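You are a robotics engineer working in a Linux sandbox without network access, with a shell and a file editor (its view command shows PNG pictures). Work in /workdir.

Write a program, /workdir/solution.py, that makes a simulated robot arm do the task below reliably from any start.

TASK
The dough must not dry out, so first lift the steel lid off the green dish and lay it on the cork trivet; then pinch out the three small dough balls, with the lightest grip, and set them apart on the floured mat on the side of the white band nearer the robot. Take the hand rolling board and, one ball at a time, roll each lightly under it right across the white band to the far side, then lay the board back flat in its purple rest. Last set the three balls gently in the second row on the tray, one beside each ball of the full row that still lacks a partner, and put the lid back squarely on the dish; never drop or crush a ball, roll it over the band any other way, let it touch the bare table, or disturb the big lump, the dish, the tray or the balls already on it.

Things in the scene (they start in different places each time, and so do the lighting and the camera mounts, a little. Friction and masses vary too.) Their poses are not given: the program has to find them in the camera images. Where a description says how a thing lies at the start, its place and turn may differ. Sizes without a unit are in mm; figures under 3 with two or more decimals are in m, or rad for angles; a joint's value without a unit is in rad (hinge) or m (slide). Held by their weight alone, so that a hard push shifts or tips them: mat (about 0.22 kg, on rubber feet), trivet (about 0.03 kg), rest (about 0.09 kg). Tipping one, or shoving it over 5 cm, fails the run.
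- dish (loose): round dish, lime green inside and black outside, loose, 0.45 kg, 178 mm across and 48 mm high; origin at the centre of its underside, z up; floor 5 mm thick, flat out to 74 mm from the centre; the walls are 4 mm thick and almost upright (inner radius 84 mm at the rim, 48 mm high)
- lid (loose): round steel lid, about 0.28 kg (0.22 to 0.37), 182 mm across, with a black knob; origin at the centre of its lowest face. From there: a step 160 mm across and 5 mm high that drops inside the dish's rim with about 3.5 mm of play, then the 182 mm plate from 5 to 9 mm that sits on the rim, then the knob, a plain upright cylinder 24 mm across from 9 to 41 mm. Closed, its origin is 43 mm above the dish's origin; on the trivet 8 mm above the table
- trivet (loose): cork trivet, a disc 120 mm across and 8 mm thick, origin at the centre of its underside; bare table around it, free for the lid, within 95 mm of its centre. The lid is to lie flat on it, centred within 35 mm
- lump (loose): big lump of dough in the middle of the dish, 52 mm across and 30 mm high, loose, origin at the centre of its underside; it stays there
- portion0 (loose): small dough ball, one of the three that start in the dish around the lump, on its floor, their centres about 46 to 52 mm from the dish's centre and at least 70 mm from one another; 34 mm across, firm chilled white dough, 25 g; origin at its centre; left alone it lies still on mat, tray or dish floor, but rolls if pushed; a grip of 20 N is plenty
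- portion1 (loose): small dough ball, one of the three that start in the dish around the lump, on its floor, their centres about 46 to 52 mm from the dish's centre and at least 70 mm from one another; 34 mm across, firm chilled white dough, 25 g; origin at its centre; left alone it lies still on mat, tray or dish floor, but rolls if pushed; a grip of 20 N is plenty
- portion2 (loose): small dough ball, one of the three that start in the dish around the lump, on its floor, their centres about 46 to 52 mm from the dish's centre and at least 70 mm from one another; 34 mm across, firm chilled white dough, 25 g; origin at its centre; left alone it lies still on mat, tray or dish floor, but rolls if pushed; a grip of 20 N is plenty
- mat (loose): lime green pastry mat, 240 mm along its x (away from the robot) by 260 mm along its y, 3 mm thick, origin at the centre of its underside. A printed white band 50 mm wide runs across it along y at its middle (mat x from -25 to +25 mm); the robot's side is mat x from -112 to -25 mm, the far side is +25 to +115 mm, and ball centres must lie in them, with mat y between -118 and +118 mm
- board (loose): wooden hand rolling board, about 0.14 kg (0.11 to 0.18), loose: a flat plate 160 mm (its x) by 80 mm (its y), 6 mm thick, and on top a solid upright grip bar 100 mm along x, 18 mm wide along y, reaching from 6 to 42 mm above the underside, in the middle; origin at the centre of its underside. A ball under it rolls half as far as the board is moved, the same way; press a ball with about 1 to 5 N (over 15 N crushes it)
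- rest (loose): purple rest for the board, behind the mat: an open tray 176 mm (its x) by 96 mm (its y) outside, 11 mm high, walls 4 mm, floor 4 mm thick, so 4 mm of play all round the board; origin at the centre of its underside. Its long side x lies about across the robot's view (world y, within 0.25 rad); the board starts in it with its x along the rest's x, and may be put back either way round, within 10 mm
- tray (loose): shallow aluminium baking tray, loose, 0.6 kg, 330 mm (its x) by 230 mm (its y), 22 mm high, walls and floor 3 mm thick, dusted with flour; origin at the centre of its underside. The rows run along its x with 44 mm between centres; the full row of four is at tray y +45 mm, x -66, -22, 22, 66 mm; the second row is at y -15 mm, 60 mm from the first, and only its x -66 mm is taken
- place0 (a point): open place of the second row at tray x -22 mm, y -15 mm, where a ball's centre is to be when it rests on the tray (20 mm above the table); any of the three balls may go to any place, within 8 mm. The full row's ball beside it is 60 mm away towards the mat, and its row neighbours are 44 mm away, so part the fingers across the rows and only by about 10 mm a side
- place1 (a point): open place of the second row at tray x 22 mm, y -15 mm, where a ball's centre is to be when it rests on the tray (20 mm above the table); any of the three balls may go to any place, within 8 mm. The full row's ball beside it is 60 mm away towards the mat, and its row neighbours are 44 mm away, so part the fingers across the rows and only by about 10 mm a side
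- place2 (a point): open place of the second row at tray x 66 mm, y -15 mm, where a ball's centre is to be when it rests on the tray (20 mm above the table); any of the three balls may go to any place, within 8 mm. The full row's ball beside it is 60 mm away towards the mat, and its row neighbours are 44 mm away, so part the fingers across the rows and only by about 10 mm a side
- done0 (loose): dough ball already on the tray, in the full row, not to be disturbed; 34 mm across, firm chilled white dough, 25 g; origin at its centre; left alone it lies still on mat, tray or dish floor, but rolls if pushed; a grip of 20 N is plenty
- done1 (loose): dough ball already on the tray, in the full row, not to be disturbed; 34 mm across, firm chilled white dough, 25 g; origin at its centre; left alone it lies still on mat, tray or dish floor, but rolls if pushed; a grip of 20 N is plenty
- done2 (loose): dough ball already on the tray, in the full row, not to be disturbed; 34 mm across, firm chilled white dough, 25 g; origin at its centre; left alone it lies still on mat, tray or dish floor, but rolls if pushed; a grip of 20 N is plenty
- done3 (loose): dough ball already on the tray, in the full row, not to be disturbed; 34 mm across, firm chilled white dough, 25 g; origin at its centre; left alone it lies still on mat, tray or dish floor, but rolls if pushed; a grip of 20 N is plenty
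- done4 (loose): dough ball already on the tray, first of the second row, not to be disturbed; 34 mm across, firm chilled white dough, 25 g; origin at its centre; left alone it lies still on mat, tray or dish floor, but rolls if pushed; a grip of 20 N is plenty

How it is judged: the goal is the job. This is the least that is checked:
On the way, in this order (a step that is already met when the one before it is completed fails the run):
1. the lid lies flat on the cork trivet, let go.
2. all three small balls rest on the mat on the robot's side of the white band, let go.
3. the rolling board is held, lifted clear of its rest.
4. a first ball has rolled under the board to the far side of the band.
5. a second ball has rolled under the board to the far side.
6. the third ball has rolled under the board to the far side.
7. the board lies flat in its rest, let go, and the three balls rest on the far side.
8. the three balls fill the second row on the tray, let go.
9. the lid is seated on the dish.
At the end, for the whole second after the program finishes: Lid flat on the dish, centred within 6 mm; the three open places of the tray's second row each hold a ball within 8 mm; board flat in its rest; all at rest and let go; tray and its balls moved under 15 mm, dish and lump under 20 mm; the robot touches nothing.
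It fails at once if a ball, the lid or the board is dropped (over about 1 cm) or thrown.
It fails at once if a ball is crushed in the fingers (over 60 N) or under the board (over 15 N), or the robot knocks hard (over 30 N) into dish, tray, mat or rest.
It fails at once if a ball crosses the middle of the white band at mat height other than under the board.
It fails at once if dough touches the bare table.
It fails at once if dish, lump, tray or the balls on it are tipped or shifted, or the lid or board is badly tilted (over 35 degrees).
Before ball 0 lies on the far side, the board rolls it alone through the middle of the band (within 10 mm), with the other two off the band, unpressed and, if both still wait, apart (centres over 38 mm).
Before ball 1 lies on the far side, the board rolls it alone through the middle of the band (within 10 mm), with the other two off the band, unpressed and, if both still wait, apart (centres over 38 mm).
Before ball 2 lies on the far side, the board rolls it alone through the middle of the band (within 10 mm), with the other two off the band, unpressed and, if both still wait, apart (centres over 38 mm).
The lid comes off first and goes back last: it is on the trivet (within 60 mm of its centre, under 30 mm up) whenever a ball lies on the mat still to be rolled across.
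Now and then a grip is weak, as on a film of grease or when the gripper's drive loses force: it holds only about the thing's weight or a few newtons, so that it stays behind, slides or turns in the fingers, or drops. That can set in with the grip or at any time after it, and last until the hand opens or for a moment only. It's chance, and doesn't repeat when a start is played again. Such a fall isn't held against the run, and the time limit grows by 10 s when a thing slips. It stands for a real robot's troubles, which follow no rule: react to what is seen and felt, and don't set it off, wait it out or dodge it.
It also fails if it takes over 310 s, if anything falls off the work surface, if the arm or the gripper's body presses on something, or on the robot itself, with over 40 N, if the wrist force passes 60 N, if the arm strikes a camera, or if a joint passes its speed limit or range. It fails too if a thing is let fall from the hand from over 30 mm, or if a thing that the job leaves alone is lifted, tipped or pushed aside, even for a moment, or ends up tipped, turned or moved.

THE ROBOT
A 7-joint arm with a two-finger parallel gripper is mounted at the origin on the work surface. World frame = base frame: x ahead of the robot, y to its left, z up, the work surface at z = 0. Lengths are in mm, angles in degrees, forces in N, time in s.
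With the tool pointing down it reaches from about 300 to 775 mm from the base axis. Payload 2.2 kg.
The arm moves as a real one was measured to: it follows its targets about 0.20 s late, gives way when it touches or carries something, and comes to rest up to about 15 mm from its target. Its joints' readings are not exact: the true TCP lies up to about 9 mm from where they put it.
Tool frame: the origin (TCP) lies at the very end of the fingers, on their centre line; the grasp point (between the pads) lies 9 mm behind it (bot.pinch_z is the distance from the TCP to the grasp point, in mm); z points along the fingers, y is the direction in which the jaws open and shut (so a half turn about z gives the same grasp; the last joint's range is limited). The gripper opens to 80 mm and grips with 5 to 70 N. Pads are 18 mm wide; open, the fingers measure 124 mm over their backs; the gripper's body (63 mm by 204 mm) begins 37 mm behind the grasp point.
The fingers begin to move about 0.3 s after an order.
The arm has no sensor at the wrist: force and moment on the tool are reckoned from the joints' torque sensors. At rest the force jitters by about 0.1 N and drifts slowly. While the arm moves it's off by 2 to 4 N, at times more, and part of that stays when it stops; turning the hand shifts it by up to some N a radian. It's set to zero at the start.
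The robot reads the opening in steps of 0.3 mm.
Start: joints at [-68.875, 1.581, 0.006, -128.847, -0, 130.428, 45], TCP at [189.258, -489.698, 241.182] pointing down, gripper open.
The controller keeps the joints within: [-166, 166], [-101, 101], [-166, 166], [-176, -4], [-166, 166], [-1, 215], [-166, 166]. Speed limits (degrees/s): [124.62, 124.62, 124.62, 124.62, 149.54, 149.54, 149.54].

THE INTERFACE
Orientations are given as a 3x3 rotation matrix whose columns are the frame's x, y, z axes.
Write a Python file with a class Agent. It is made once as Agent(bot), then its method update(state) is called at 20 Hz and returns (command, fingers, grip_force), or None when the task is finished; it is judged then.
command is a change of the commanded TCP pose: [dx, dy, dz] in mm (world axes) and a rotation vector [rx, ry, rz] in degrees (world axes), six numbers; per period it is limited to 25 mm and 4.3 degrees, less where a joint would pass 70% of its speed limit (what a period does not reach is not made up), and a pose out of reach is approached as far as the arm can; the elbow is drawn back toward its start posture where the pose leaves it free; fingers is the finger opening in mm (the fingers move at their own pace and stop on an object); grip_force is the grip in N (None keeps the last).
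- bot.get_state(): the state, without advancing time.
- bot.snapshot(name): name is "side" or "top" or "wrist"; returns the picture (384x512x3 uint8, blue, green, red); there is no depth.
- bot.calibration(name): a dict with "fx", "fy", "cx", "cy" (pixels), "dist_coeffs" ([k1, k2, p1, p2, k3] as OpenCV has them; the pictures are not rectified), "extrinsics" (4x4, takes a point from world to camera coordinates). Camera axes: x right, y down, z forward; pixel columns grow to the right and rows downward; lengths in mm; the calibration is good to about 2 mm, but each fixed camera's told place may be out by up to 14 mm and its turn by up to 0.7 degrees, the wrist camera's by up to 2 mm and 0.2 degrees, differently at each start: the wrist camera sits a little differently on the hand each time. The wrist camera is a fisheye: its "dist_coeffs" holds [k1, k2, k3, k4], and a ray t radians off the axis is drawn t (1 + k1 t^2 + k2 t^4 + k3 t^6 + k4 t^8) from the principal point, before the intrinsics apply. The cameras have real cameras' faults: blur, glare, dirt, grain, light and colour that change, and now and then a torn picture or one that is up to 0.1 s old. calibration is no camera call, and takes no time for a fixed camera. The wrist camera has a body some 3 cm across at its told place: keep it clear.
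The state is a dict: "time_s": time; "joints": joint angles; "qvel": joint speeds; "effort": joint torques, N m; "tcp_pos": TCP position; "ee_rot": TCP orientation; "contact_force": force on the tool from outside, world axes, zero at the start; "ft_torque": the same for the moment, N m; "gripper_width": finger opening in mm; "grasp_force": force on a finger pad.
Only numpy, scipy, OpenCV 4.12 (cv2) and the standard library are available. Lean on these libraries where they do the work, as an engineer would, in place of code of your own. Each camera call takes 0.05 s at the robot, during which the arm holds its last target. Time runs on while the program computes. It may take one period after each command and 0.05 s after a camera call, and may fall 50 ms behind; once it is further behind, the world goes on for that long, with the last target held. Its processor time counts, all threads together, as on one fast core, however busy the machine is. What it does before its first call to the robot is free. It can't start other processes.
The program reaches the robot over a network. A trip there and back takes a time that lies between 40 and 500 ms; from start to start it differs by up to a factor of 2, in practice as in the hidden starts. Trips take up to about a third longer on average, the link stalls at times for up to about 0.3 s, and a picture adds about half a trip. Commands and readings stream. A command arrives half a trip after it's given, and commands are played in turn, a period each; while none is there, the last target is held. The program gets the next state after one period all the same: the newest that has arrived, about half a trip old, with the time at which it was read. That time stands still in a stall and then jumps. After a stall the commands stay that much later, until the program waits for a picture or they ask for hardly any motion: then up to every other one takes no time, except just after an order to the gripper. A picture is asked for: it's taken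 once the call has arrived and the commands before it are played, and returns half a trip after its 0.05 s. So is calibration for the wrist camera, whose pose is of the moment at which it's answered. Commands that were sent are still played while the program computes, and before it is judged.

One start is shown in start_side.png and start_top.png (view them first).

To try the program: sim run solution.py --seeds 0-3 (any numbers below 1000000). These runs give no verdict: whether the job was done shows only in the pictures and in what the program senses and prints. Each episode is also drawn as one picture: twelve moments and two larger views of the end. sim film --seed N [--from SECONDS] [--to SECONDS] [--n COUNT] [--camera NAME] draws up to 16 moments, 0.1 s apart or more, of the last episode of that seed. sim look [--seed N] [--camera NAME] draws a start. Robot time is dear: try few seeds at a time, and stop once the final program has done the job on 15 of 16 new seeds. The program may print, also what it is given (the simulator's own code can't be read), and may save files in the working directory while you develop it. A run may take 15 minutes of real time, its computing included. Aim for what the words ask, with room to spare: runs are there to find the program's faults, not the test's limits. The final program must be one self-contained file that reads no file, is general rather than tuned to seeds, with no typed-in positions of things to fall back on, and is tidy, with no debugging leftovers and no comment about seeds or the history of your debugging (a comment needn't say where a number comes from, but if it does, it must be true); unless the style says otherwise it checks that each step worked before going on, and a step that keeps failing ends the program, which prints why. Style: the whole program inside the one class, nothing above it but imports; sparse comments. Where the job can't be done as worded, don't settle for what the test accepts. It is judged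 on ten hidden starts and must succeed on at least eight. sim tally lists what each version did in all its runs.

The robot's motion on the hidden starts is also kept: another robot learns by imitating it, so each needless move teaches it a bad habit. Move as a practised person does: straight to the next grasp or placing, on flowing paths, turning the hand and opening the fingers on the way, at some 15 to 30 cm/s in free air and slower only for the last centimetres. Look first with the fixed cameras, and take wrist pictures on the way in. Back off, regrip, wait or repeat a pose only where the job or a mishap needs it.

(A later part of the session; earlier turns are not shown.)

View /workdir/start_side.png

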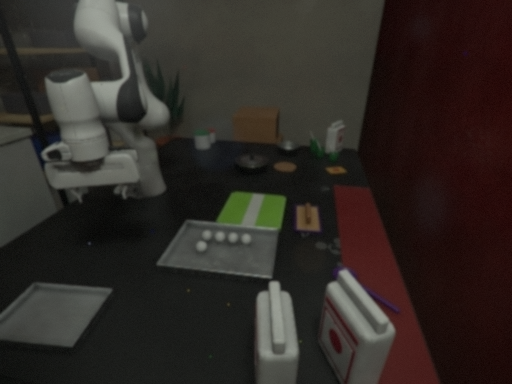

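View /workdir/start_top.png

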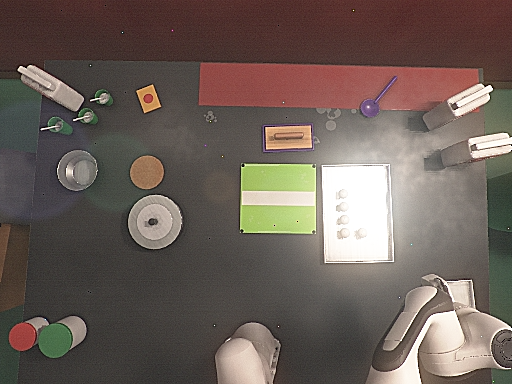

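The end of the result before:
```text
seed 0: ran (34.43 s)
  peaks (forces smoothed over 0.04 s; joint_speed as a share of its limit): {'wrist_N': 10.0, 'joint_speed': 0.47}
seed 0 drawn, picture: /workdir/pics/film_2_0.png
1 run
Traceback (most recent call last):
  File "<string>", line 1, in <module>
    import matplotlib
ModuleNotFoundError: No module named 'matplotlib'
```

```bash
cd /workdir; cat > u.py <<'E'
import pickle,numpy as np,cv2
from scipy.spatial.transform import Rotation as Rot
np.set_printoptions(precision=1,suppress=True,linewidth=200)
def load(p):
    f=open(p,'rb');o=[]
    while 1:
        try:o.append(pickle.load(f))
        except Exception:return o
def grid(ims,n):
    ims=list(ims)
    while len(ims)%n: ims.append(ims[0]*0)
    return np.vstack([np.hstack(ims[i:i+n]) for i in range(0,len(ims),n)])
E
python3 -c "
from u import *
L=load('d/p1.pkl');ims=[];k=0
for r in L:
    if r[0]=='p': ims.append(cv2.putText(r[2].copy(),r[1],(5,20),0,.6,(0,255,255)));print(r[1],r[3]['time_s'],r[4]['time_s'])
    if r[0]=='s':
        k+=1
        st,ref=r[1:3]
        R=Rot.from_matrix(st['ee_rot'])*(Rot.from_euler('z',ref[3],degrees=True)*Rot.from_euler('x',180,degrees=True)).inv()
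        if k%(2 if r[3] in('touch','small','slide') else 5)==0: print(r[3],round(st['time_s'],2),ref,st['tcp_pos']-ref[:3],R.as_rotvec(degrees=True),st['contact_force'],st['ft_torque']*10)
cv2.imwrite('m.png',grid(ims,4))"
```

View /workdir/m.png

```text
lid 0.23 [ 191.7 -481.2  240.4  -67.9] [-2.6 -8.2 -0.9] [ 0.2  0.1 -1. ] [ 0.  -0.1 -0.1] [-0.1  0.1 -0. ]
lid 0.48 [ 198.7 -457.1  238.2  -65.1] [ -7.9 -29.2  -1. ] [ 0.5  0.2 -3.4] [-0.5 -1.1 -0.2] [-1.7  1.  -0.4]
lid 0.73 [ 209.5 -419.7  234.8  -60.9] [-10.3 -48.9  -3.7] [ 1.2  0.6 -5.7] [-0.3 -0.7 -1.1] [-1.2  0.5 -0.1]
lid 0.98 [ 223.6 -371.2  230.3  -55.3] [-12.1 -63.9  -2.5] [ 1.3  0.9 -7.3] [-0.3 -0.7 -0.4] [-1.2  0.2 -0.1]
lid 1.23 [ 240.3 -313.6  225.   -48.7] [-14.5 -75.1  -0.9] [ 1.2  1.5 -8.3] [-0.8 -1.2 -0.8] [-2.3  1.4 -0.2]
lid 1.48 [ 258.9 -249.3  219.1  -41.3] [-16.1 -84.3   0.3] [ 1.1  1.8 -9.4] [-2.1 -0.4 -0.5] [-0.9  3.3  0.6]
lid 1.73 [ 278.9 -180.4  212.8  -33.4] [-16.1 -85.9   1.4] [ 1.1  2.  -9.8] [-2.3 -0.4 -1.1] [-1.3  4.   0.6]
lid 1.98 [ 299.5 -109.   206.3  -25.3] [-17.1 -86.4   2.7] [ 0.8  2.  -9.9] [-2.3 -0.1 -0.9] [-0.4  3.8  0.8]
lid 2.23 [320.3 -37.5 199.7 -17.1] [-19.3 -85.3   4.2] [ 0.6  1.8 -9.1] [-5.3 -0.6 -0.8] [-1.5  8.8  1.9]
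lid 2.48 [340.4  32.1 193.3  -9.1] [-21.6 -83.3   6. ] [ 0.1  1.3 -8.6] [-4.3 -1.9 -1.4] [-3.5  7.3  1.6]
lid 2.73 [359.4  97.5 187.3  -1.6] [-27.8 -82.1   7.1] [-1.1  0.4 -8.1] [-5.3 -2.4 -1.6] [-4.5  9.4  1.8]
lid 2.98 [376.5 156.6 181.9   5.2] [-28.3 -76.6   8.7] [-1.  -0.4 -7.6] [-5.3 -1.9 -0.6] [-2.9  9.3  2. ]
lid 3.23 [391.2 207.2 177.2  11. ] [-26.2 -67.6   9. ] [-0.8 -0.5 -6.6] [-5.4 -3.4 -0.3] [-5.3  9.6  2.3]
lid 3.48 [402.7 247.  173.6  15.5] [-22.5 -56.3   7.9] [-0.7 -0.4 -5.2] [-7.2 -2.5  0.1] [-4.  12.7  3.3]
lid 3.73 [410.5 273.9 171.1  18.6] [-18.1 -39.7   5.8] [-0.5 -0.2 -3.4] [-6.2 -3.3 -1.7] [-6.2 10.9  3. ]
lid 3.98 [413.9 285.6 170.   20. ] [-11.8 -20.6   2.7] [ 0.1 -0.2 -1.4] [-7.  -3.5 -0.2] [-6.  11.8  3.8]
lid 4.23 [414. 286. 170.  20.] [-5.8 -5.3 -1.2] [0.6 0.  0.1] [-6.  -3.4 -0.3] [-5.8 10.4  3.3]
lid 4.48 [414. 286. 170.  20.] [-3.6 -2.9 -2.9] [0.6 0.1 0.2] [-6.4 -3.6 -0.8] [-6.2 10.6  3.6]
lid 4.73 [414. 286. 170.  20.] [-3.  -3.1 -3.3] [0.4 0.  0.2] [-6.6 -3.6 -0.6] [-6.3 11.5  3.6]
lid 4.98 [414. 286. 170.  20.] [-2.6 -3.3 -3.7] [ 0.2 -0.1  0.2] [-6.7 -3.5 -0.9] [-6.3 11.7  3.6]
lid170 5.0833 5.225
lid 5.38 [414. 286. 145.  20.] [-2.2 -3.4 20.8] [ 0.  -0.2  0.3] [-6.9 -3.4 -0.5] [-6.1 11.9  3.7]
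lid 5.62 [414. 286. 120.  20.] [-2.5 -3.3 36. ] [0.  0.2 0.3] [-6.6 -3.3  0.6] [-5.8 11.1  3.4]
lid 5.88 [414. 286. 120.  20.] [-3.3 -3.7  2.4] [0.1 1.  0.3] [-5.5 -3.1 -1. ] [-4.8  9.4  3. ]
lid 6.12 [414. 286. 120.  20.] [-3.6 -3.8 -4.5] [0.1 1.2 0.3] [-5.9 -3.4 -0.2] [-5.5  9.7  3.1]
lid 6.38 [414. 286. 120.  20.] [-3.4 -3.5 -4.9] [-0.1  1.   0.5] [-5.5 -3.3 -0.5] [-5.5  9.3  3. ]
lid120 6.625 6.7667
small 6.62 [414.5 286.  120.   20. ] [-3.4 -3.9 -5.2] [-0.3  0.8  0.5] [-6.  -3.3 -0.2] [-5.3 10.1  3.2]
small 6.87 [415.5 286.  120.   20. ] [-4.1 -4.  -5.4] [-0.5  0.7  0.6] [-6.2 -3.  -0.5] [-4.8 10.4  3.2]
small 6.97 [416.5 286.  120.   20. ] [-5.  -4.  -5.4] [-0.5  0.7  0.6] [-6.4 -3.  -0.4] [-4.9 10.6  3.2]
small 7.07 [417.5 286.  120.   20. ] [-5.4 -4.2 -5.2] [-0.6  0.6  0.5] [-6.5 -3.  -0.7] [-5.1 10.9  3.3]
small 7.17 [418.5 286.  120.   20. ] [-5.5 -4.5 -4.9] [-0.6  0.5  0.5] [-6.5 -2.7 -0.5] [-4.5 11.1  3.4]
small 7.27 [419.5 286.  120.   20. ] [-5.5 -4.7 -4.5] [-0.6  0.4  0.4] [-6.5 -2.5 -1. ] [-4.3 10.8  3.2]
small 7.37 [420.5 286.  120.   20. ] [-5.5 -4.8 -4.1] [-0.7  0.3  0.4] [-6.5 -2.9 -1.2] [-5.1 11.   3.3]
small 7.46 [421.5 286.  120.   20. ] [-5.6 -4.9 -3.8] [-0.7  0.2  0.3] [-6.4 -3.2 -1.4] [-5.8 10.7  3.2]
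small 7.57 [422.5 286.  120.   20. ] [-5.7 -4.9 -3.3] [-0.7  0.1  0.2] [-6.  -3.  -1.2] [-5.3 10.3  3. ]
small 7.67 [423.5 286.  120.   20. ] [-5.8 -4.9 -2.9] [-0.7  0.   0.1] [-5.8 -2.7 -1.6] [-4.9 10.   3. ]
small 7.77 [424. 286. 120.  20.] [-5.5 -4.9 -2.5] [-0.6 -0.   0. ] [-5.6 -2.7 -1.7] [-5.   9.7  2.8]
small 7.87 [424. 286. 120.  20.] [-4.6 -5.  -2.1] [-0.6 -0.1 -0.1] [-5.6 -2.7 -1.5] [-4.8  9.7  2.8]
small 7.97 [424. 286. 120.  20.] [-3.9 -5.  -1.7] [-0.6 -0.2 -0.2] [-5.7 -2.9 -1.5] [-5.1  9.8  2.9]
small 8.07 [424. 286. 120.  20.] [-3.4 -5.  -1.5] [-0.6 -0.2 -0.3] [-5.6 -2.7 -1.5] [-5.   9.5  2.9]
small 8.17 [424. 286. 120.  20.] [-3.4 -4.9 -1.5] [-0.6 -0.2 -0.3] [-5.6 -2.7 -1.5] [-4.8  9.6  2.8]
small 8.27 [423.5 286.5 120.   20. ] [-3.  -5.3 -1.6] [-0.6 -0.2 -0.4] [-5.7 -2.7 -1.3] [-5.   9.8  2.9]
small 8.37 [422.5 287.5 120.   20. ] [-2.  -6.2 -1.6] [-0.6 -0.2 -0.4] [-5.6 -2.9 -1.3] [-5.   9.6  2.7]
small 8.47 [421.5 288.5 120.   20. ] [-1.1 -7.1 -1.7] [-0.6 -0.2 -0.5] [-5.6 -3.  -1.1] [-5.1  9.6  2.8]
small 8.57 [420.5 289.5 120.   20. ] [-0.5 -7.6 -1.7] [-0.6 -0.2 -0.5] [-5.2 -2.9 -1. ] [-5.   9.2  2.7]
small 8.67 [419.5 290.5 120.   20. ] [-0.2 -7.6 -1.8] [-0.6 -0.2 -0.4] [-5.4 -3.4 -1.1] [-5.6  9.2  2.7]
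small 8.77 [418.5 291.5 120.   20. ] [-0.  -7.4 -1.8] [-0.6 -0.2 -0.3] [-4.9 -3.5 -1.1] [-5.9  8.6  2.6]
small 8.87 [417.5 292.5 120.   20. ] [ 0.1 -7.2 -1.8] [-0.6 -0.1 -0.2] [-5.  -3.4 -0.9] [-5.7  8.5  2.4]
small 8.97 [416.5 293.5 120.   20. ] [ 0.3 -7.  -1.9] [-0.6 -0.1 -0.1] [-5.2 -3.8 -0.7] [-6.3  8.8  2.7]
small 9.07 [415.5 294.5 120.   20. ] [ 0.5 -7.  -1.9] [-0.6 -0.1 -0.1] [-5.5 -4.2 -0.8] [-6.9  9.4  2.9]
small 9.17 [414.5 295.5 120.   20. ] [ 0.8 -6.9 -1.9] [-0.6 -0.1  0. ] [-5.4 -4.1 -0.8] [-6.8  9.3  2.8]
small 9.27 [414. 296. 120.  20.] [ 0.5 -6.4 -2. ] [-0.6 -0.1  0.1] [-5.4 -4.1 -0.2] [-6.6  9.6  2.9]
small 9.37 [414. 296. 120.  20.] [-0.2 -5.3 -2. ] [-0.6 -0.1  0.2] [-5.  -4.  -0.5] [-6.4  8.8  2.5]
small 9.47 [414. 296. 120.  20.] [-1.  -4.3 -2. ] [-0.6 -0.1  0.2] [-5.4 -4.3 -0.6] [-6.9  9.3  2.8]
small 9.57 [414. 296. 120.  20.] [-1.4 -3.7 -2.1] [-0.6 -0.1  0.3] [-5.4 -4.3 -0.6] [-7.2  9.3  2.8]
small 9.67 [414. 296. 120.  20.] [-1.5 -3.6 -2.1] [-0.6 -0.1  0.2] [-5.6 -4.5 -0.6] [-7.3  9.4  2.9]
board 9.77 [414.5 295.5 120.   20.1] [-1.9 -3.3 -2.2] [-0.6 -0.1  0.1] [-5.6 -4.4 -0.6] [-7.5  9.4  2.8]
board 10.01 [429.9 279.4 121.1  23.1] [-17.   12.4  -3.3] [-0.6 -0.1 -3. ] [-5.9 -4.3 -0.4] [-7.2 10.   3. ]
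board 10.27 [462.9 244.9 123.3  29.4] [-41.3  36.3  -4.8] [-0.7 -0.3 -7.3] [-6.8 -3.4 -1. ] [-6.3 11.3  3.1]
board 10.52 [507.7 197.9 126.2  38.1] [-55.9  51.6  -3.9] [ -0.3  -0.9 -10.4] [-7.4 -2.6 -1. ] [-4.7 12.6  3.5]
board 10.77 [558.8 144.5 129.7  48. ] [-63.9  57.6  -3.5] [ -0.4  -1.2 -12.3] [-7.6 -3.9 -0.4] [-6.6 13.   3.9]
board 11.02 [610.4  90.4 133.1  58. ] [-67.   58.3  -2.2] [ -0.5  -1.3 -12.8] [-6.3 -5.3 -1.4] [-9.3 11.2  3.8]
board 11.27 [656.9  41.7 136.2  67. ] [-63.8  52.5  -0.9] [ -0.7  -1.2 -11.9] [-7.7 -6.1 -0.9] [-10.5  13.5   4.8]
board 11.52 [692.7   4.3 138.6  73.9] [-53.5  39.5  -0.1] [-0.9 -1.1 -9.8] [-5.8 -6.7 -0.9] [-11.4  10.2   4.3]
board 11.77 [712.1 -16.  139.9  77.6] [-35.3  20.9   0. ] [-0.9 -0.9 -6.2] [-5.2 -7.8 -0.7] [-13.    9.4   4.4]
board 12.01 [714. -18. 140.  78.] [-13.5   1.2  -0.8] [-0.8 -0.7 -2.3] [-4.3 -8.4 -1.4] [-14.1   7.6   4.6]
board 12.27 [714. -18. 140.  78.] [-4.7 -2.5 -2.9] [-0.7 -0.6 -1. ] [-5.4 -7.9 -1.1] [-13.6   9.1   4.8]
board 12.52 [714. -18. 140.  78.] [-3.5 -1.6 -2.8] [-0.7 -0.6 -0.8] [-5.2 -7.8 -1. ] [-13.7   9.1   4.6]
b140 12.6667 12.8083
board 12.91 [714.  -18.  122.6  78. ] [-3.3 -1.6 14.9] [-0.7 -0.6 -0.7] [-5.2 -7.7 -0.9] [-13.5   8.8   4.6]
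board 13.16 [714. -18.  85.  78.] [-5.5 -1.5 44.4] [-0.6 -0.  -0.7] [-4.3 -7.6  1.3] [-12.7   7.7   4.5]
board 13.41 [714. -18.  85.  78.] [-8.8 -0.9  4.4] [-0.5  0.8 -0.7] [-6.4 -7.7 -0.7] [-13.   11.4   5.2]
board 13.66 [714. -18.  85.  78.] [-7.5 -0.8 -5.9] [-0.5  0.8 -0.7] [-6.3 -7.9 -0.5] [-13.7  10.7   5.4]
board 13.91 [714. -18.  85.  78.] [-4.7 -0.9 -3. ] [-0.5  0.4 -0.6] [-6.  -7.5 -0.7] [-13.    9.7   5.1]
b85 13.9583 14.1
mat 14.3 [696.4 -17.5  86.5  73.2] [12.9 -1.4 -4.5] [-0.4  0.4  4.2] [-6.  -7.5 -0.9] [-13.1  10.    5.1]
mat 14.55 [651.6 -16.2  90.5  60.9] [ 53.9  -3.3 -11.3] [-0.   0.4 14.1] [-4.8 -8.  -0.4] [-13.7   8.6   5.2]
mat 14.8 [591.3 -14.5  95.8  44.3] [ 84.6  -4.  -20.2] [ 0.   0.5 20.3] [-3.9 -7.5 -1. ] [-13.    6.7   4.4]
mat 15.05 [527.5 -12.7 101.4  26.8] [ 95.3  -3.6 -20.6] [-0.1  0.8 22.4] [-5.4 -6.7  0.3] [-11.2   9.3   4.5]
mat 15.3 [472.  -11.2 106.3  11.5] [ 85.6  -4.6 -18.7] [-0.4  1.2 20.4] [-5.1 -5.5 -0.6] [-9.2  8.3  3.2]
mat 15.55 [436.6 -10.2 109.4   1.8] [ 58.8  -4.3 -15.6] [-0.4  1.4 14.1] [-6.1 -4.3 -1.3] [-7.3  9.7  2.9]
mat 15.8 [430. -10. 110.   0.] [ 20.5  -1.9 -10.8] [0.2 1.4 4.6] [-5.4 -1.6 -1.4] [-3.3  8.5  2.1]
mat 16.05 [430. -10. 110.   0.] [ 3.4 -0.4 -6.7] [0.3 1.1 0.9] [-5.6 -1.1 -0.7] [-2.1  9.   2.6]
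mat 16.29 [430. -10. 110.   0.] [ 2.2 -0.2 -5.9] [0.3 1.  0.5] [-5.3 -1.1 -0.9] [-2.   8.9  2.6]
m110 16.5 16.7083
mat 16.76 [423.8 -10.  101.4   0. ] [ 8.5 -0.2  2.6] [0.4 1.  0.4] [-5.4 -0.9 -1. ] [-1.8  8.9  2.6]
mat 17.01 [391.7 -10.   57.4   0. ] [37.1 -0.2 43.6] [0.3 0.8 0.4] [-4.1 -2.   1. ] [-3.1  7.7  2.4]
mat 17.26 [390. -10.  55.   0.] [ 8.  -0.5 12.4] [-0.2  0.7  0.4] [-6.2 -2.5 -1.3] [-4.2  9.9  2.2]
mat 17.51 [390. -10.  55.   0.] [-2.8 -0.7 -3.2] [-0.4  1.   0.5] [-5.6 -3.9 -0.8] [-6.2  9.4  2.2]
mat 17.76 [390. -10.  55.   0.] [-2.1 -0.9 -3. ] [-0.3  0.9  0.4] [-6.1 -3.4 -1. ] [-5.8 10.2  2.5]
mat 18.01 [390. -10.  55.   0.] [-2.1 -0.7 -3. ] [-0.3  0.8  0.4] [-6.  -3.4 -0.9] [-5.8 10.1  2.4]
m55 18.1083 18.25
slide 18.3 [390.5 -10.   55.    0. ] [-2.6 -0.6 -3.1] [-0.2  0.8  0.3] [-5.7 -3.5 -1. ] [-5.9 10.   2.5]
slide 18.4 [392.1 -10.   55.    0. ] [-4.2 -0.7 -3.1] [-0.2  0.8  0.3] [-5.8 -3.5 -1.1] [-6.1 10.1  2.5]
slide 18.5 [394.7 -10.   55.    0. ] [-6.7 -0.6 -3.1] [-0.1  0.8  0.3] [-5.9 -3.6 -0.9] [-6.1 10.1  2.5]
slide 18.6 [398.1 -10.   55.    0. ] [-10.1  -0.5  -3.1] [-0.1  0.8  0.3] [-6.  -3.6 -0.8] [-6.  10.   2.4]
slide 18.7 [402.4 -10.   55.    0. ] [-14.   -0.4  -2.9] [-0.1  0.8  0.3] [-6.2 -3.6 -1.3] [-6.3 10.6  2.5]
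slide 18.8 [407.4 -10.   55.    0. ] [-17.2  -0.4  -2.1] [-0.1  0.6  0.3] [-6.7 -3.2 -1.7] [-5.7 11.4  2.7]
slide 18.9 [413.2 -10.   55.    0. ] [-19.6  -0.3  -0.7] [-0.1  0.3  0.3] [-6.  -3.6 -1.7] [-6.5 10.4  2.4]
slide 18.99 [419.6 -10.   55.    0. ] [-22.   -0.3   0.4] [-0.1 -0.1  0.3] [-6.1 -3.7 -1.8] [-6.7 10.5  2.5]
slide 19.1 [426.5 -10.   55.    0. ] [-23.4  -0.3   1.2] [-0.1 -0.4  0.3] [-5.7 -3.1 -1.1] [-5.4 10.   2.4]
slide 19.2 [434. -10.  55.   0.] [-25.1  -0.3   1.4] [-0.1 -0.7  0.3] [-6.3 -2.3 -1.1] [-3.8 11.1  2.6]
slide 19.29 [441.9 -10.   55.    0. ] [-27.3  -0.3   1.4] [-0.1 -0.8  0.3] [-6.3 -2.1 -1.5] [-3.5 11.   2.8]
slide 19.4 [450.1 -10.   55.    0. ] [-28.2  -0.3   1.4] [-0.  -0.8  0.4] [-6.9 -2.7 -1.7] [-4.8 12.1  2.8]
slide 19.5 [458.7 -10.   55.    0. ] [-29.4  -0.3   1.5] [-0.  -0.8  0.4] [-6.2 -1.9 -1.2] [-3.5 10.9  2.6]
slide 19.59 [467.4 -10.   55.    0. ] [-31.1  -0.2   1.7] [-0.  -0.8  0.4] [-5.5 -1.  -0.7] [-1.8  9.6  2.5]
slide 19.7 [476.4 -10.   55.    0. ] [-31.2  -0.2   1.8] [ 0.  -0.8  0.4] [-5.9 -1.6  0. ] [-2.2 10.6  2.7]
slide 19.79 [485.5 -10.   55.    0. ] [-32.5  -0.2   1.9] [ 0.  -0.8  0.4] [-6.3 -1.6 -0. ] [-2.6 10.8  2.8]
slide 19.9 [494.5 -10.   55.    0. ] [-32.3  -0.2   2. ] [ 0.1 -0.9  0.4] [-6.2 -1.7 -0.2] [-2.7 10.5  2.7]
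slide 20.0 [503.6 -10.   55.    0. ] [-32.5  -0.1   2. ] [ 0.1 -0.9  0.5] [-6.3 -1.3  0.1] [-1.9 11.1  2.8]
slide 20.1 [512.6 -10.   55.    0. ] [-32.5  -0.1   2. ] [ 0.1 -0.8  0.5] [-6.2 -1.1 -0.1] [-1.4 10.7  2.7]
slide 20.2 [521.3 -10.   55.    0. ] [-32.3  -0.    2. ] [ 0.1 -0.8  0.5] [-6.1 -1.3 -0.3] [-1.9 10.7  2.9]
slide 20.3 [529.9 -10.   55.    0. ] [-31.9   0.    2. ] [ 0.2 -0.8  0.5] [-6.4 -1.8 -0.4] [-3.1 11.2  2.9]
slide 20.39 [538.1 -10.   55.    0. ] [-32.1   0.1   1.9] [ 0.2 -0.8  0.5] [-6.  -2.5 -0.3] [-4.2 10.7  2.6]
slide 20.5 [546. -10.  55.   0.] [-30.5   0.2   1.8] [ 0.2 -0.8  0.5] [-5.2 -2.5 -1. ] [-4.3  9.4  2.3]
slide 20.6 [553.5 -10.   55.    0. ] [-29.4   0.3   1.7] [ 0.2 -0.8  0.5] [-5.1 -2.  -0.6] [-3.5  9.4  2.4]
slide 20.7 [560.4 -10.   55.    0. ] [-28.2   0.3   1.6] [ 0.3 -0.8  0.5] [-5.2 -1.9 -1.2] [-3.5  9.4  2.3]
slide 20.8 [566.8 -10.   55.    0. ] [-26.7   0.4   1.4] [ 0.3 -0.8  0.4] [-5.9 -1.7 -0.4] [-2.7 10.6  2.7]
slide 20.9 [572.6 -10.   55.    0. ] [-25.    0.4   1.3] [ 0.3 -0.8  0.5] [-6.4 -2.  -0.8] [-3.6 11.5  3.1]
slide 21.0 [577.6 -10.   55.    0. ] [-23.1   0.4   1.1] [ 0.3 -0.8  0.5] [-6.5 -1.8 -0.3] [-2.9 11.2  3. ]
slide 21.1 [581.9 -10.   55.    0. ] [-20.9   0.4   0.9] [ 0.3 -0.8  0.5] [-6.3 -1.8 -0.4] [-3.3 11.1  3. ]
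slide 21.2 [585.3 -10.   55.    0. ] [-18.5   0.4   0.6] [ 0.3 -0.8  0.5] [-6.7 -1.7  0.2] [-2.9 11.7  3.1]
slide 21.3 [587.9 -10.   55.    0. ] [-15.9   0.4   0.4] [ 0.3 -0.7  0.5] [-6.9 -1.1 -0.1] [-2.1 12.   3.2]
slide 21.4 [589.5 -10.   55.    0. ] [-13.    0.4   0.1] [ 0.3 -0.7  0.5] [-6.3 -1.3  0.5] [-1.9 11.   3.1]
slide 21.5 [590. -10.  55.   0.] [-9.9  0.4 -0.2] [ 0.3 -0.7  0.5] [-6.4 -0.9 -0.3] [-1.5 11.1  3.1]
slide 21.59 [590. -10.  55.   0.] [-7.3  0.4 -0.4] [ 0.3 -0.7  0.5] [-6.  -1.2 -0.8] [-2.1 10.7  3.1]
slide 21.7 [590. -10.  55.   0.] [-5.3  0.3 -0.8] [ 0.3 -0.7  0.5] [-6.2 -1.2 -0.9] [-2.3 10.9  3. ]
slide 21.8 [590. -10.  55.   0.] [-4.3  0.3 -1.1] [ 0.3 -0.7  0.5] [-5.9 -0.8 -0.8] [-1.7 10.5  2.9]
slide 21.9 [590. -10.  55.   0.] [-4.   0.3 -1.3] [ 0.3 -0.7  0.5] [-6.  -0.9 -0.6] [-1.8 10.5  2.9]
slide 21.99 [590. -10.  55.   0.] [-3.9  0.3 -1.4] [ 0.3 -0.7  0.5] [-6.1 -0.9 -0.5] [-1.5 10.8  3. ]
slide 22.1 [590. -10.  55.   0.] [-3.9  0.3 -1.4] [ 0.3 -0.7  0.5] [-6.2 -0.8 -0.4] [-1.5 10.8  3. ]
slide 22.2 [590. -10.  55.   0.] [-3.8  0.3 -1.4] [ 0.3 -0.7  0.5] [-6.1 -0.9 -0.5] [-1.5 10.6  3. ]
m55b 22.3 22.4417
slide 22.3 [588.  -10.   54.7   0. ] [-1.8  0.3 -1.1] [ 0.3 -0.7  0.5] [-6.2 -0.8 -0.6] [-1.6 10.7  3. ]
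slide 22.54 [573.5 -10.   52.6   0. ] [12.7  0.3  0.9] [ 0.3 -0.7  0.5] [-6.  -1.  -0.6] [-1.5 10.7  3. ]
slide 22.64 [549.2 -10.   49.2   0. ] [37.   0.3  4.4] [ 0.3 -0.7  0.4] [-6.1 -0.9 -0.6] [-1.6 10.7  2.9]
slide 22.74 [520. -10.  45.   0.] [64.4  0.2  7.3] [ 0.3 -0.5  0.4] [-4.1 -1.   0.4] [-1.8  7.6  2.4]
slide 22.84 [490.8 -10.   40.8   0. ] [83.9 -0.2  5.7] [0.3 0.2 0.4] [-3.2 -0.5  0.7] [-0.4  6.7  2.4]
slide 22.94 [466.5 -10.   37.4   0. ] [89.7 -0.9  0.9] [0.3 0.6 0.3] [-3.5 -1.5 -0. ] [-2.6  6.2  2. ]
slide 23.04 [452.  -10.   35.3   0. ] [78.8 -1.3 -5.1] [0.2 0.9 0.2] [-4.6 -3.4 -0.2] [-5.6  8.   2. ]
slide 23.14 [450. -10.  35.   0.] [ 53.   -1.4 -10.7] [0.2 1.1 0.1] [-4.6 -2.3 -1.3] [-4.2  7.2  1.6]
slide 23.24 [450. -10.  35.   0.] [ 28.   -1.2 -13.7] [0.1 1.3 0.1] [-6.9 -1.4 -0.3] [-1.8 10.3  2.6]
slide 23.34 [450. -10.  35.   0.] [ 11.1  -0.8 -13.6] [0.1 1.3 0.1] [-6.  -1.4 -1.1] [-2.6  9.3  2.1]
slide 23.44 [450. -10.  35.   0.] [  3.9  -0.4 -11.3] [0.1 1.2 0.2] [-5.8 -1.4 -0.9] [-2.8  9.   2.2]
slide 23.54 [450. -10.  35.   0.] [ 2.2 -0.2 -8.8] [0.1 1.  0.2] [-5.2 -1.5 -0.7] [-2.9  8.6  2.2]
slide 23.64 [450. -10.  35.   0.] [ 2.3 -0.2 -7.3] [0.2 0.9 0.2] [-5.4 -2.2 -1. ] [-4.   9.   2.5]
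slide 23.74 [450. -10.  35.   0.] [ 2.4 -0.3 -6.8] [0.2 0.8 0.2] [-5.5 -2.3 -1.1] [-4.1  9.3  2.4]
slide 23.84 [450. -10.  35.   0.] [ 2.4 -0.4 -6.9] [0.2 0.9 0.2] [-5.5 -2.3 -1.1] [-4.1  9.3  2.3]
m35 23.8917 24.025
touch 24.08 [450.  -10.   33.4   0. ] [ 2.2 -0.4 -5.3] [0.2 0.9 0.2] [-5.4 -2.3 -1.2] [-4.   9.2  2.5]
touch 24.18 [450.  -10.   31.8   0. ] [ 2.2 -0.4 -3.7] [0.2 0.9 0.2] [-5.5 -2.2 -1.3] [-4.2  9.2  2.5]
touch 24.28 [450.  -10.   30.2   0. ] [ 2.1 -0.4 -2.2] [0.2 0.9 0.2] [-5.2 -2.2 -1.2] [-4.1  8.9  2.4]
touch 24.38 [450.  -10.   28.6   0. ] [ 1.9 -0.4 -0.7] [0.2 0.8 0.2] [-5.3 -2.5 -1. ] [-4.2  8.7  2.3]
touch 24.48 [450. -10.  27.   0.] [ 1.5 -0.4  0.7] [0.2 0.8 0.2] [-5.4 -2.4 -1. ] [-4.2  9.   2.4]
touch 24.58 [450.  -10.   25.4   0. ] [ 1.  -0.4  2. ] [0.2 0.8 0.2] [-5.2 -2.2 -0.7] [-3.6  8.9  2.4]
touch 24.68 [450.  -10.   23.8   0. ] [ 0.6 -0.5  3.4] [0.2 0.7 0.2] [-5.5 -1.9 -0.4] [-3.4  9.4  2.4]
touch 24.78 [450.  -10.   22.2   0. ] [ 0.3 -0.5  4.5] [0.2 0.7 0.2] [-5.8 -1.8 -0.3] [-2.9  9.7  2.6]
touch 24.88 [450.  -10.   20.6   0. ] [ 0.1 -0.5  5.1] [0.2 0.7 0.2] [-5.9 -1.9 -0.1] [-3.1 10.   2.8]
touch 24.98 [450. -10.  19.   0.] [-0.3 -0.5  5.2] [0.2 0.7 0.2] [-5.7 -2.1  0.1] [-3.4  9.7  2.5]
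touch 25.08 [450.  -10.   17.4   0. ] [-0.7 -0.5  5.2] [0.1 0.7 0.2] [-5.8 -1.9 -0.2] [-3.2  9.7  2.5]
touch 25.18 [450.  -10.   15.8   0. ] [-1.1 -0.5  5.1] [0.1 0.7 0.2] [-5.7 -2.  -0.4] [-3.4  9.6  2.6]
touch 25.27 [450.  -10.   14.2   0. ] [-1.5 -0.5  5.2] [0.1 0.7 0.2] [-5.8 -2.1 -0.1] [-3.4  9.8  2.5]
touch 25.38 [450.  -10.   12.6   0. ] [-2.  -0.6  5.1] [0.1 0.7 0.3] [-5.5 -2.  -0.1] [-3.   9.3  2.5]
touch 25.48 [450. -10.  11.   0.] [-2.3 -0.6  5.3] [0.1 0.7 0.3] [-5.5 -1.9  0.1] [-3.   9.3  2.5]
touch 25.58 [450.  -10.    9.4   0. ] [-2.8 -0.6  5.3] [0.1 0.7 0.3] [-5.3 -2.1  0.2] [-3.2  9.2  2.5]
touch 25.68 [450.  -10.    7.8   0. ] [-3.2 -0.6  5.3] [0.1 0.7 0.3] [-5.6 -2.1  0.5] [-3.3  9.1  2.5]
touch 25.78 [450.  -10.    6.2   0. ] [-3.6 -0.6  5.4] [0.1 0.7 0.3] [-5.5 -2.   1.2] [-2.6  9.4  2.4]
touch 25.88 [450.  -10.    4.6   0. ] [-4.  -0.6  5.5] [0.1 0.7 0.3] [-5.7 -2.1  0.9] [-2.8  9.6  2.6]
touch 25.98 [450. -10.   3.   0.] [-4.4 -0.6  5.6] [0.1 0.7 0.3] [-5.5 -2.2  1.5] [-2.8  9.   2.4]
touch 26.08 [450.  -10.    1.4   0. ] [-4.9 -0.6  5.7] [0.1 0.7 0.3] [-5.5 -2.   1.5] [-2.3  8.8  2.4]
touch 26.18 [450.  -10.   -0.2   0. ] [-5.  -0.6  6.3] [0.1 0.6 0.3] [-8.8 -2.2  7.2] [-3.3 16.7  2.1]
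touch 26.28 [450.  -10.   -1.8   0. ] [-5.  -0.6  7.9] [0.1 0.6 0.3] [-8.  -2.2  7. ] [-3.3 14.7  2.2]
touch 26.38 [450.  -10.   -3.4   0. ] [-5.  -0.6  9.5] [0.1 0.6 0.3] [-8.3 -2.3  7. ] [-3.3 15.   2.3]
touch 26.48 [450.  -10.   -4.2   0. ] [-5.  -0.6 10.3] [0.1 0.6 0.3] [-8.7 -2.3  8.2] [-3.3 16.2  2.2]
touch 26.58 [450.  -10.   -4.2   0. ] [-5.  -0.6 10.3] [0.1 0.6 0.3] [-9.6 -2.2  9.7] [-3.3 17.9  2.1]
touch 26.68 [450.  -10.   -4.2   0. ] [-4.9 -0.6 10.2] [0.1 0.6 0.3] [-9.8 -2.2 10.2] [-3.4 18.5  2.3]
touch 26.77 [450.  -10.   -4.2   0. ] [-4.9 -0.6 10.2] [0.1 0.6 0.3] [-9.8 -2.2 10.2] [-3.5 18.7  2.1]
touch 26.88 [450.  -10.   -4.2   0. ] [-4.9 -0.6 10.2] [0.1 0.6 0.3] [-9.8 -2.3 10.3] [-3.5 18.6  2.3]
touch 26.92 [450.  -10.   -4.2   0. ] [-4.9 -0.6 10.2] [0.1 0.6 0.3] [-9.8 -2.3 10.2] [-3.4 18.7  2.3]
touch 26.9167 27.35
touch 26.92 [450.  -10.   -3.4   0. ] [-4.9 -0.6  9.4] [0.1 0.6 0.3] [-9.8 -2.3 10.2] [-3.4 18.7  2.3]
touch 27.45 [450.  -10.   -1.8   0. ] [-4.9 -0.6  7.8] [0.1 0.6 0.3] [-9.8 -2.3 10.2] [-3.3 18.7  2.2]
touch 27.55 [450.  -10.   -0.2   0. ] [-4.9 -0.6  6.2] [0.1 0.6 0.3] [-9.9 -2.3 10.3] [-3.4 18.8  2. ]
touch 27.65 [450.  -10.    1.4   0. ] [-4.9 -0.6  4.6] [0.1 0.6 0.3] [-9.8 -2.3 10.3] [-3.4 18.8  2.3]
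touch 27.75 [450. -10.   3.   0.] [-4.9 -0.6  3. ] [0.1 0.6 0.3] [-9.8 -2.3 10.2] [-3.4 18.7  2.1]
touch 27.84 [450.  -10.    4.6   0. ] [-4.9 -0.6  1.4] [0.1 0.6 0.3] [-9.8 -2.3 10.2] [-3.5 18.9  2.2]
touch 27.95 [450.  -10.    6.2   0. ] [-4.9 -0.6 -0.2] [0.1 0.6 0.3] [-9.8 -2.4 10.2] [-3.4 18.8  2.2]
touch 28.05 [450.  -10.    7.8   0. ] [-4.9 -0.6 -1.7] [0.1 0.6 0.3] [-9.1 -2.4  8.6] [-3.5 17.1  2.1]
touch 28.15 [450.  -10.    9.4   0. ] [-4.9 -0.6 -3.3] [0.1 0.6 0.3] [-8.6 -2.4  7.1] [-3.5 16.3  2.3]
touch 28.25 [450. -10.  11.   0.] [-4.9 -0.6 -4.9] [0.1 0.6 0.3] [-8.  -2.4  5.8] [-3.5 14.8  2.3]
touch 28.35 [450.  -10.   12.6   0. ] [-4.8 -0.6 -6.4] [0.1 0.6 0.3] [-7.9 -2.5  4.8] [-3.5 14.5  2.3]
touch 28.45 [450.  -10.   14.2   0. ] [-4.8 -0.6 -8. ] [0.1 0.6 0.3] [-7.3 -2.3  3.4] [-3.4 13.1  2.2]
touch 28.55 [450.  -10.   15.8   0. ] [-4.8 -0.6 -9.5] [0.1 0.6 0.3] [-6.5 -2.5  1.9] [-3.6 11.5  2.3]
tray 28.7 [450.  -10.   40.2   0. ] [ -3.7  -0.6 -33.4] [0.1 0.5 0.4] [-5.5 -2.1  0.6] [-2.8  9.2  2.4]
tray 28.95 [450.  -10.  106.8   0. ] [  1.   -0.4 -88.6] [0.1 0.1 0.4] [-6.  -2.3 -2.2] [-4.1 10.3  2.5]
tray 29.2 [450.8 -23.3 110.   -2.9] [ 11.7  13.9 -30.5] [ 0.4 -0.2  3.3] [-5.  -2.3 -0.2] [-4.2  9.3  2.5]
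tray 29.44 [453.5 -70.2 110.  -13. ] [ 6.  54.4 -1. ] [ 0.4 -0.9 11.4] [-5.1 -0.3 -0.6] [-1.8  8.9  2.4]
tray 29.7 [ 457.4 -138.4  110.   -27.7] [-3.7 79.1 -2.1] [ 0.  -0.6 17.5] [-3.8 -0.1 -1.9] [-1.   7.2  2. ]
tray 29.95 [ 461.8 -214.6  110.   -44.1] [-10.4  87.7   0.1] [-0.6 -0.6 20.4] [-4.3  0.9 -0.4] [1.6 7.5 2. ]
tray 30.15 [ 465.8 -285.4  110.   -59.4] [-13.   98.9   2.1] [-0.8 -0.6 22.9] [-2.9  1.3  0.1] [2.9 4.7 1.4]
tray 30.45 [ 468.8 -337.6  110.   -70.6] [-13.5  78.3   1.3] [-0.9 -0.4 19.6] [-1.3 -0.3 -0.8] [0.6 2.3 1. ]
tray 30.7 [ 470. -358.  110.  -75.] [-9.5 66.9  0.6] [-0.8 -0.4 14.6] [-0.4  2.1  0.1] [3.5 0.4 0.8]
tray 30.95 [ 470. -358.  110.  -75.] [-9.1 16.9  1.5] [-0.9 -0.3  4.9] [-1.   0.1  0.2] [1.2 1.5 0.4]
tray 31.2 [ 470. -358.  110.  -75.] [-7.2 -0.7 -1.4] [-0.9 -0.1  1.4] [ 0.1  0.2 -0.2] [ 0.8 -0.2  0.2]
tray 31.45 [ 470. -358.  110.  -75.] [-3.2  2.3 -2.8] [-0.6 -0.3  0.9] [ 0.2 -0.3 -0.5] [-0.4  0.  -0.2]
t110 31.5 31.8
tray 32.01 [ 470.  -358.    82.7  -75. ] [-2.4  2.6 23.7] [-0.  -0.7  0.5] [ 0.1 -0.3  0.2] [-0.5 -0.2 -0.1]
tray 32.26 [ 470. -358.   70.  -75.] [-4.7  5.4 22.2] [ 0.6 -0.1  0.5] [0.2 0.1 1. ] [-0.2 -0.8  0. ]
tray 32.5 [ 470. -358.   70.  -75.] [-6.8  6.1 -1.8] [0.8 0.4 0.5] [-0.5  0.7 -1. ] [0.8 0.6 0.1]
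tray 32.76 [ 470. -358.   70.  -75.] [-4.5  4.5 -2.9] [0.7 0.3 0.5] [-0.6  0.1  0.2] [0.1 0.8 0. ]
t70 32.9583 33.0917
```

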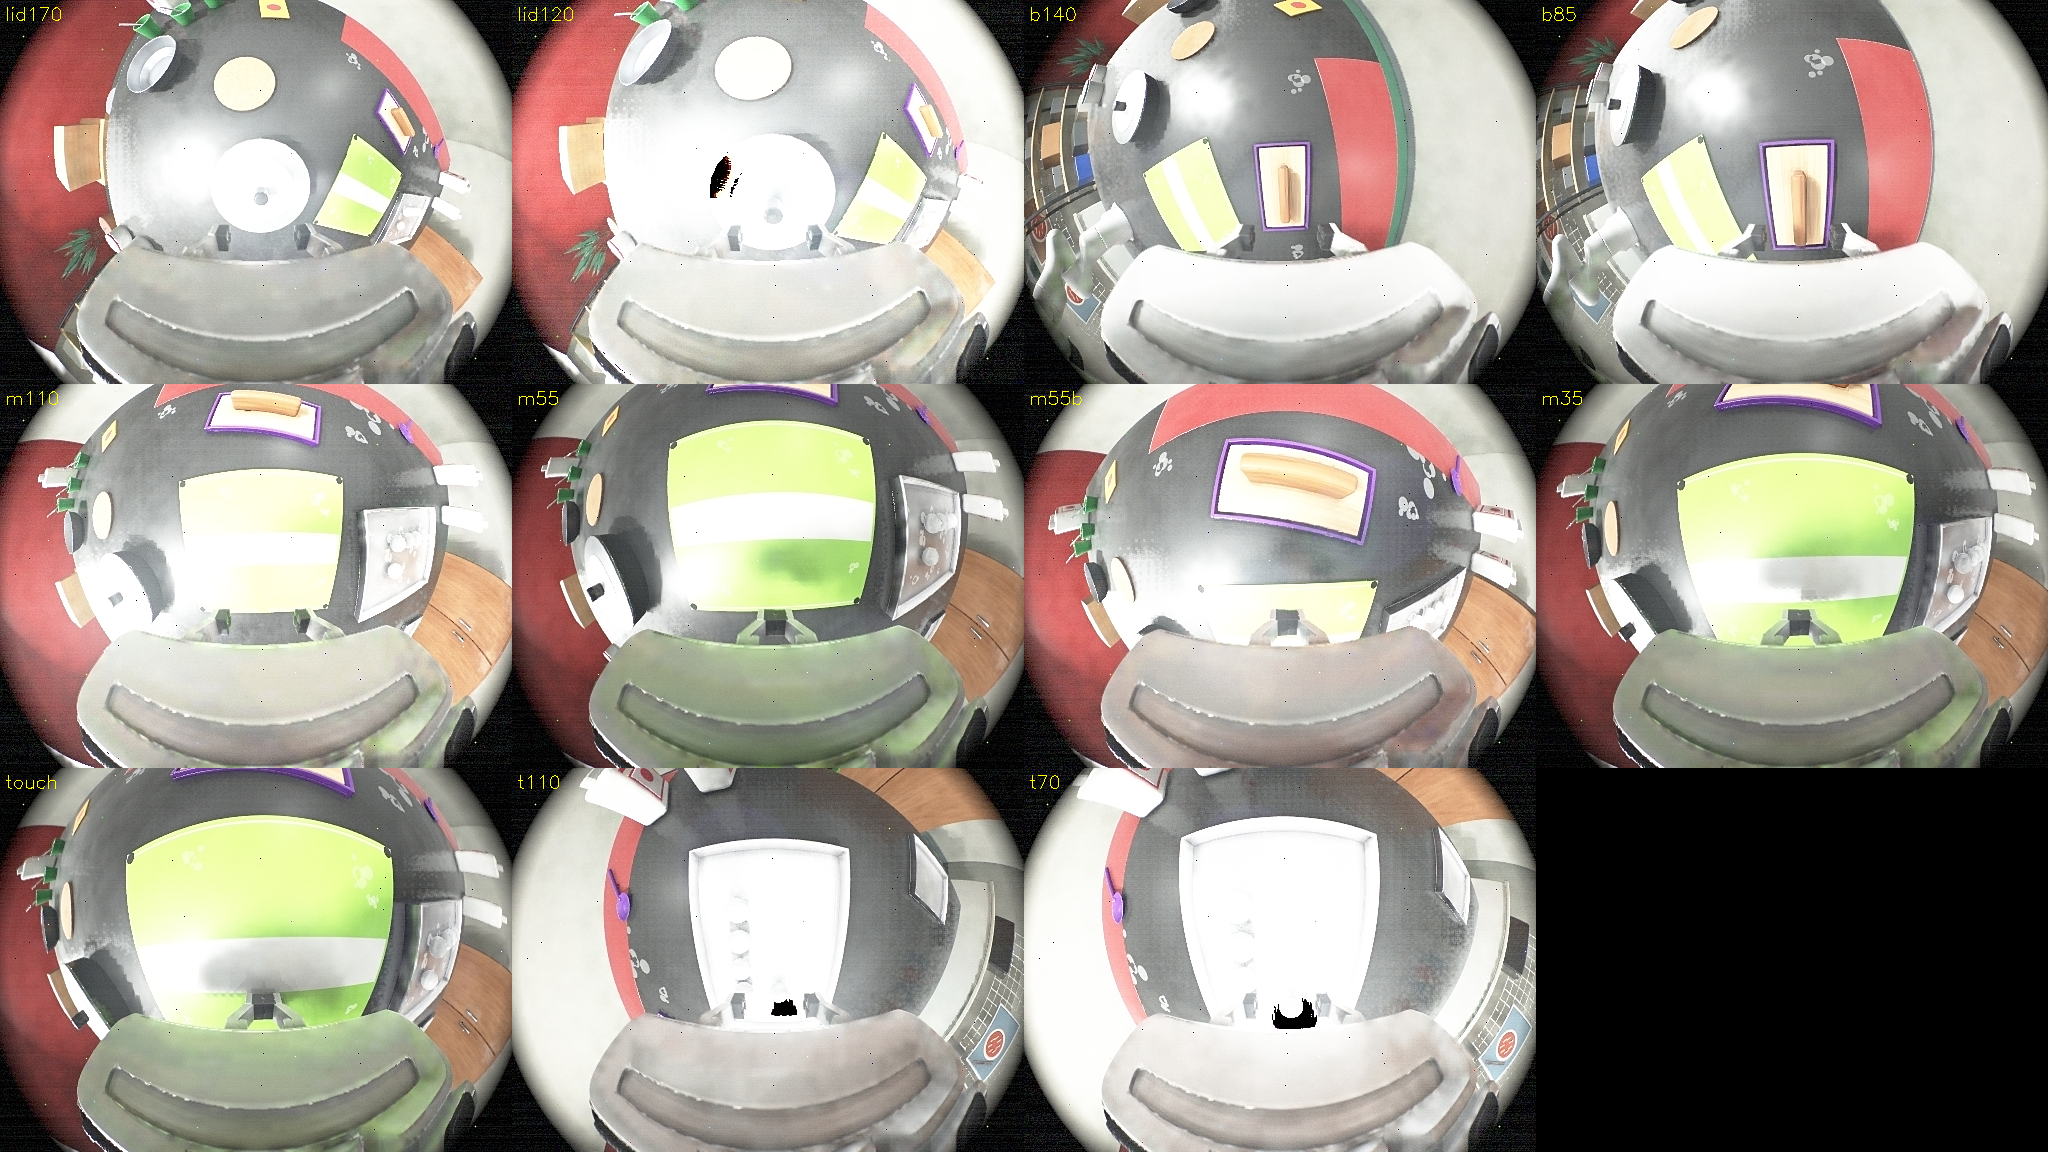

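```bash
cd /workdir; cat > arm.py <<'E'
from u import *
DH=[(0,333,0),(0,0,-90),(0,316,90),(82.5,0,90),(-82.5,384,-90),(0,0,90),(88,0,90)]
ms=[4.97,.647,3.23,3.59,1.226,1.667,.735+.9]
com=[(0.0039,0.002,-0.0476),(-0.003,-0.0287,0.0035),(0.0275,0.039,-0.0665),(-0.053,0.104,0.027),(-0.012,0.041,-0.038),(0.06,-0.014,-0.0105),(0.005,0,0.105)]
In=[(.7,.7,.009),(.008,.028,.026),(.037,.036,.011),(.026,.02,.028),(.036,.029,.009),(.002,.004,.005),(.018,.015,.007)]
def fk(q,mass=False,L=0.2104):
    T=np.eye(4);Ts=[]
    for (a,d,al),t in zip(DH,q):
        ca,sa=np.cos(np.radians(al)),np.sin(np.radians(al));c,s=np.cos(t),np.sin(t)
        T=T@np.array([[c,-s,0,a/1e3],[s*ca,c*ca,-sa,-sa*d/1e3],[s*sa,c*sa,ca,ca*d/1e3],[0,0,0,1]]);Ts.append(T)
    Ts=np.array(Ts);z=Ts[:,:3,2];o=Ts[:,:3,3]
    p=o[-1]+z[-1]*L;R=T[:3,:3]@Rot.from_euler('z',-45,degrees=True).as_matrix()
    J=np.vstack([np.cross(z,p-o).T,z.T])
    if not mass:return p,R,J
    M=np.zeros((7,7))
    for i in range(7):
        c=o[i]+Ts[i,:3,:3]@com[i];Jv=np.cross(z,c-o).T;Jw=z.T.copy();Jv[:,i+1:]=0;Jw[:,i+1:]=0
        M+=ms[i]*Jv.T@Jv+Jw.T@Ts[i,:3,:3]@np.diag(In[i])@Ts[i,:3,:3].T@Jw
    return p,R,J,M
Q0=np.radians([-68.875, 1.581, 0.006, -128.847, 0, 130.428, 45])
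def ik(q,p,R,pull=.05):
    for _ in range(3):
        p0,R0,J=fk(q);Jp=np.linalg.pinv(J)
        q=q+Jp@np.r_[p-p0,Rot.from_matrix(R@R0.T).as_rotvec()]+(np.eye(7)-Jp@J)@(Q0-q)*pull*(_==0)
    return q
def down(y): return (Rot.from_euler('z',y,degrees=True)*Rot.from_euler('x',180,degrees=True)).as_matrix()
if __name__=='__main__':
    np.set_printoptions(precision=2)
    print(fk(Q0)[0]*1e3)
    S=[r for r in load('d/p1.pkl') if r[0]=='s']
    for pull in (0,.05):
      q=Q0
      for i,r in enumerate(S):
        q=ik(q,r[2][:3]/1e3,down(r[2][3]),pull)
        if i in(95,125,170,240,260,310,345,420,455,600): print(np.degrees(q),r[1]['joints'],fk(np.radians(r[1]['joints']))[0]*1e3-r[1]['tcp_pos'])
E
python3 arm.py
```

```text
[ 189.26 -489.7   249.98]
[ -16.05   10.42   50.11 -136.14  -13.06  142.14   68.97] [   8.24    5.87   26.02 -137.24   -3.7   142.67   61.87] [ 0.   -0.06  8.8 ]
[ -11.     18.62   43.57 -136.02  -24.11  147.41   76.69] [  19.47   12.65   14.44 -137.17   -5.31  148.45   62.67] [0.14 0.03 8.8 ]
[ -10.09   19.61   43.1  -134.65  -24.73  146.75   77.38] [  27.23   12.65    6.85 -136.23   -4.01  148.51   62.63] [-0.02  0.09  8.8 ]
[-31.5   49.44  39.82 -84.3  -34.61 121.06 -16.44] [ -2.58  39.59   1.36 -88.01  -1.97 128.22 -32.42] [-0.1   0.11  8.8 ]
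[-29.94  54.28  37.27 -83.8  -37.09 125.4  -15.33] [ -2.58  44.53   1.41 -87.58  -1.97 131.19 -32.59] [0.14 0.07 8.8 ]
[ -42.89    7.45   39.48 -150.61  -11.67  155.93   52.03] [   9.1     5.86  -10.09 -149.55    3.11  154.19   40.5 ] [ 0.17 -0.05  8.8 ]
[ -36.29   14.2    28.18 -155.46  -29.34  166.33   64.8 ] [   4.55   10.48   -5.26 -156.85    3.    166.43   41.08] [0.13 0.04 8.8 ]
[ -27.93   36.04   26.23 -116.49  -28.03  146.41   62.71] [   0.75   30.64   -1.66 -119.33    2.38  150.61   41.82] [-0.1  -0.05  8.8 ]
[ -31.02   23.82   23.77 -143.43  -33.24  162.73   67.96] [   0.09   20.91   -1.11 -144.27    2.    164.32   41.97] [ 0.13 -0.02  8.8 ]
[ -50.95   26.46   13.66 -118.35  -10.24  143.72   89.61] [ -24.37   24.74  -12.83 -119.79    8.8   144.24   75.98] [-0.05  0.08  8.8 ]
[ -12.56    9.71   46.67 -136.2   -11.58  142.32   67.91] [   8.24    5.87   26.02 -137.24   -3.7   142.67   61.87] [ 0.   -0.06  8.8 ]
[  -5.94   17.18   38.75 -136.27  -20.52  148.17   74.18] [  19.47   12.65   14.44 -137.17   -5.31  148.45   62.67] [0.14 0.03 8.8 ]
[  -4.15   17.9    37.42 -134.95  -20.44  147.68   74.39] [  27.23   12.65    6.85 -136.23   -4.01  148.51   62.63] [-0.02  0.09  8.8 ]
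[-23.95  45.43  29.01 -85.05 -24.64 124.06 -21.28] [ -2.58  39.59   1.36 -88.01  -1.97 128.22 -32.42] [-0.1   0.11  8.8 ]
[-21.91  50.15  26.   -84.69 -25.61 128.89 -20.81] [ -2.58  44.53   1.41 -87.58  -1.97 131.19 -32.59] [0.14 0.07 8.8 ]
[ -32.1     6.51   29.35 -150.73   -7.92  156.21   49.35] [   9.1     5.86  -10.09 -149.55    3.11  154.19   40.5 ] [ 0.17 -0.05  8.8 ]
[ -28.19   13.13   21.58 -156.01  -22.38  167.33   59.76] [   4.55   10.48   -5.26 -156.85    3.    166.43   41.08] [0.13 0.04 8.8 ]
[ -19.84   34.     18.2  -117.11  -19.41  148.28   57.09] [   0.75   30.64   -1.66 -119.33    2.38  150.61   41.82] [-0.1  -0.05  8.8 ]
[ -21.67   22.26   16.07 -144.31  -23.23  164.58   60.74] [   0.09   20.91   -1.11 -144.27    2.    164.32   41.97] [ 0.13 -0.02  8.8 ]
[ -41.95   25.78    4.65 -118.5    -3.45  144.16   85.04] [ -24.37   24.74  -12.83 -119.79    8.8   144.24   75.98] [-0.05  0.08  8.8 ]
```

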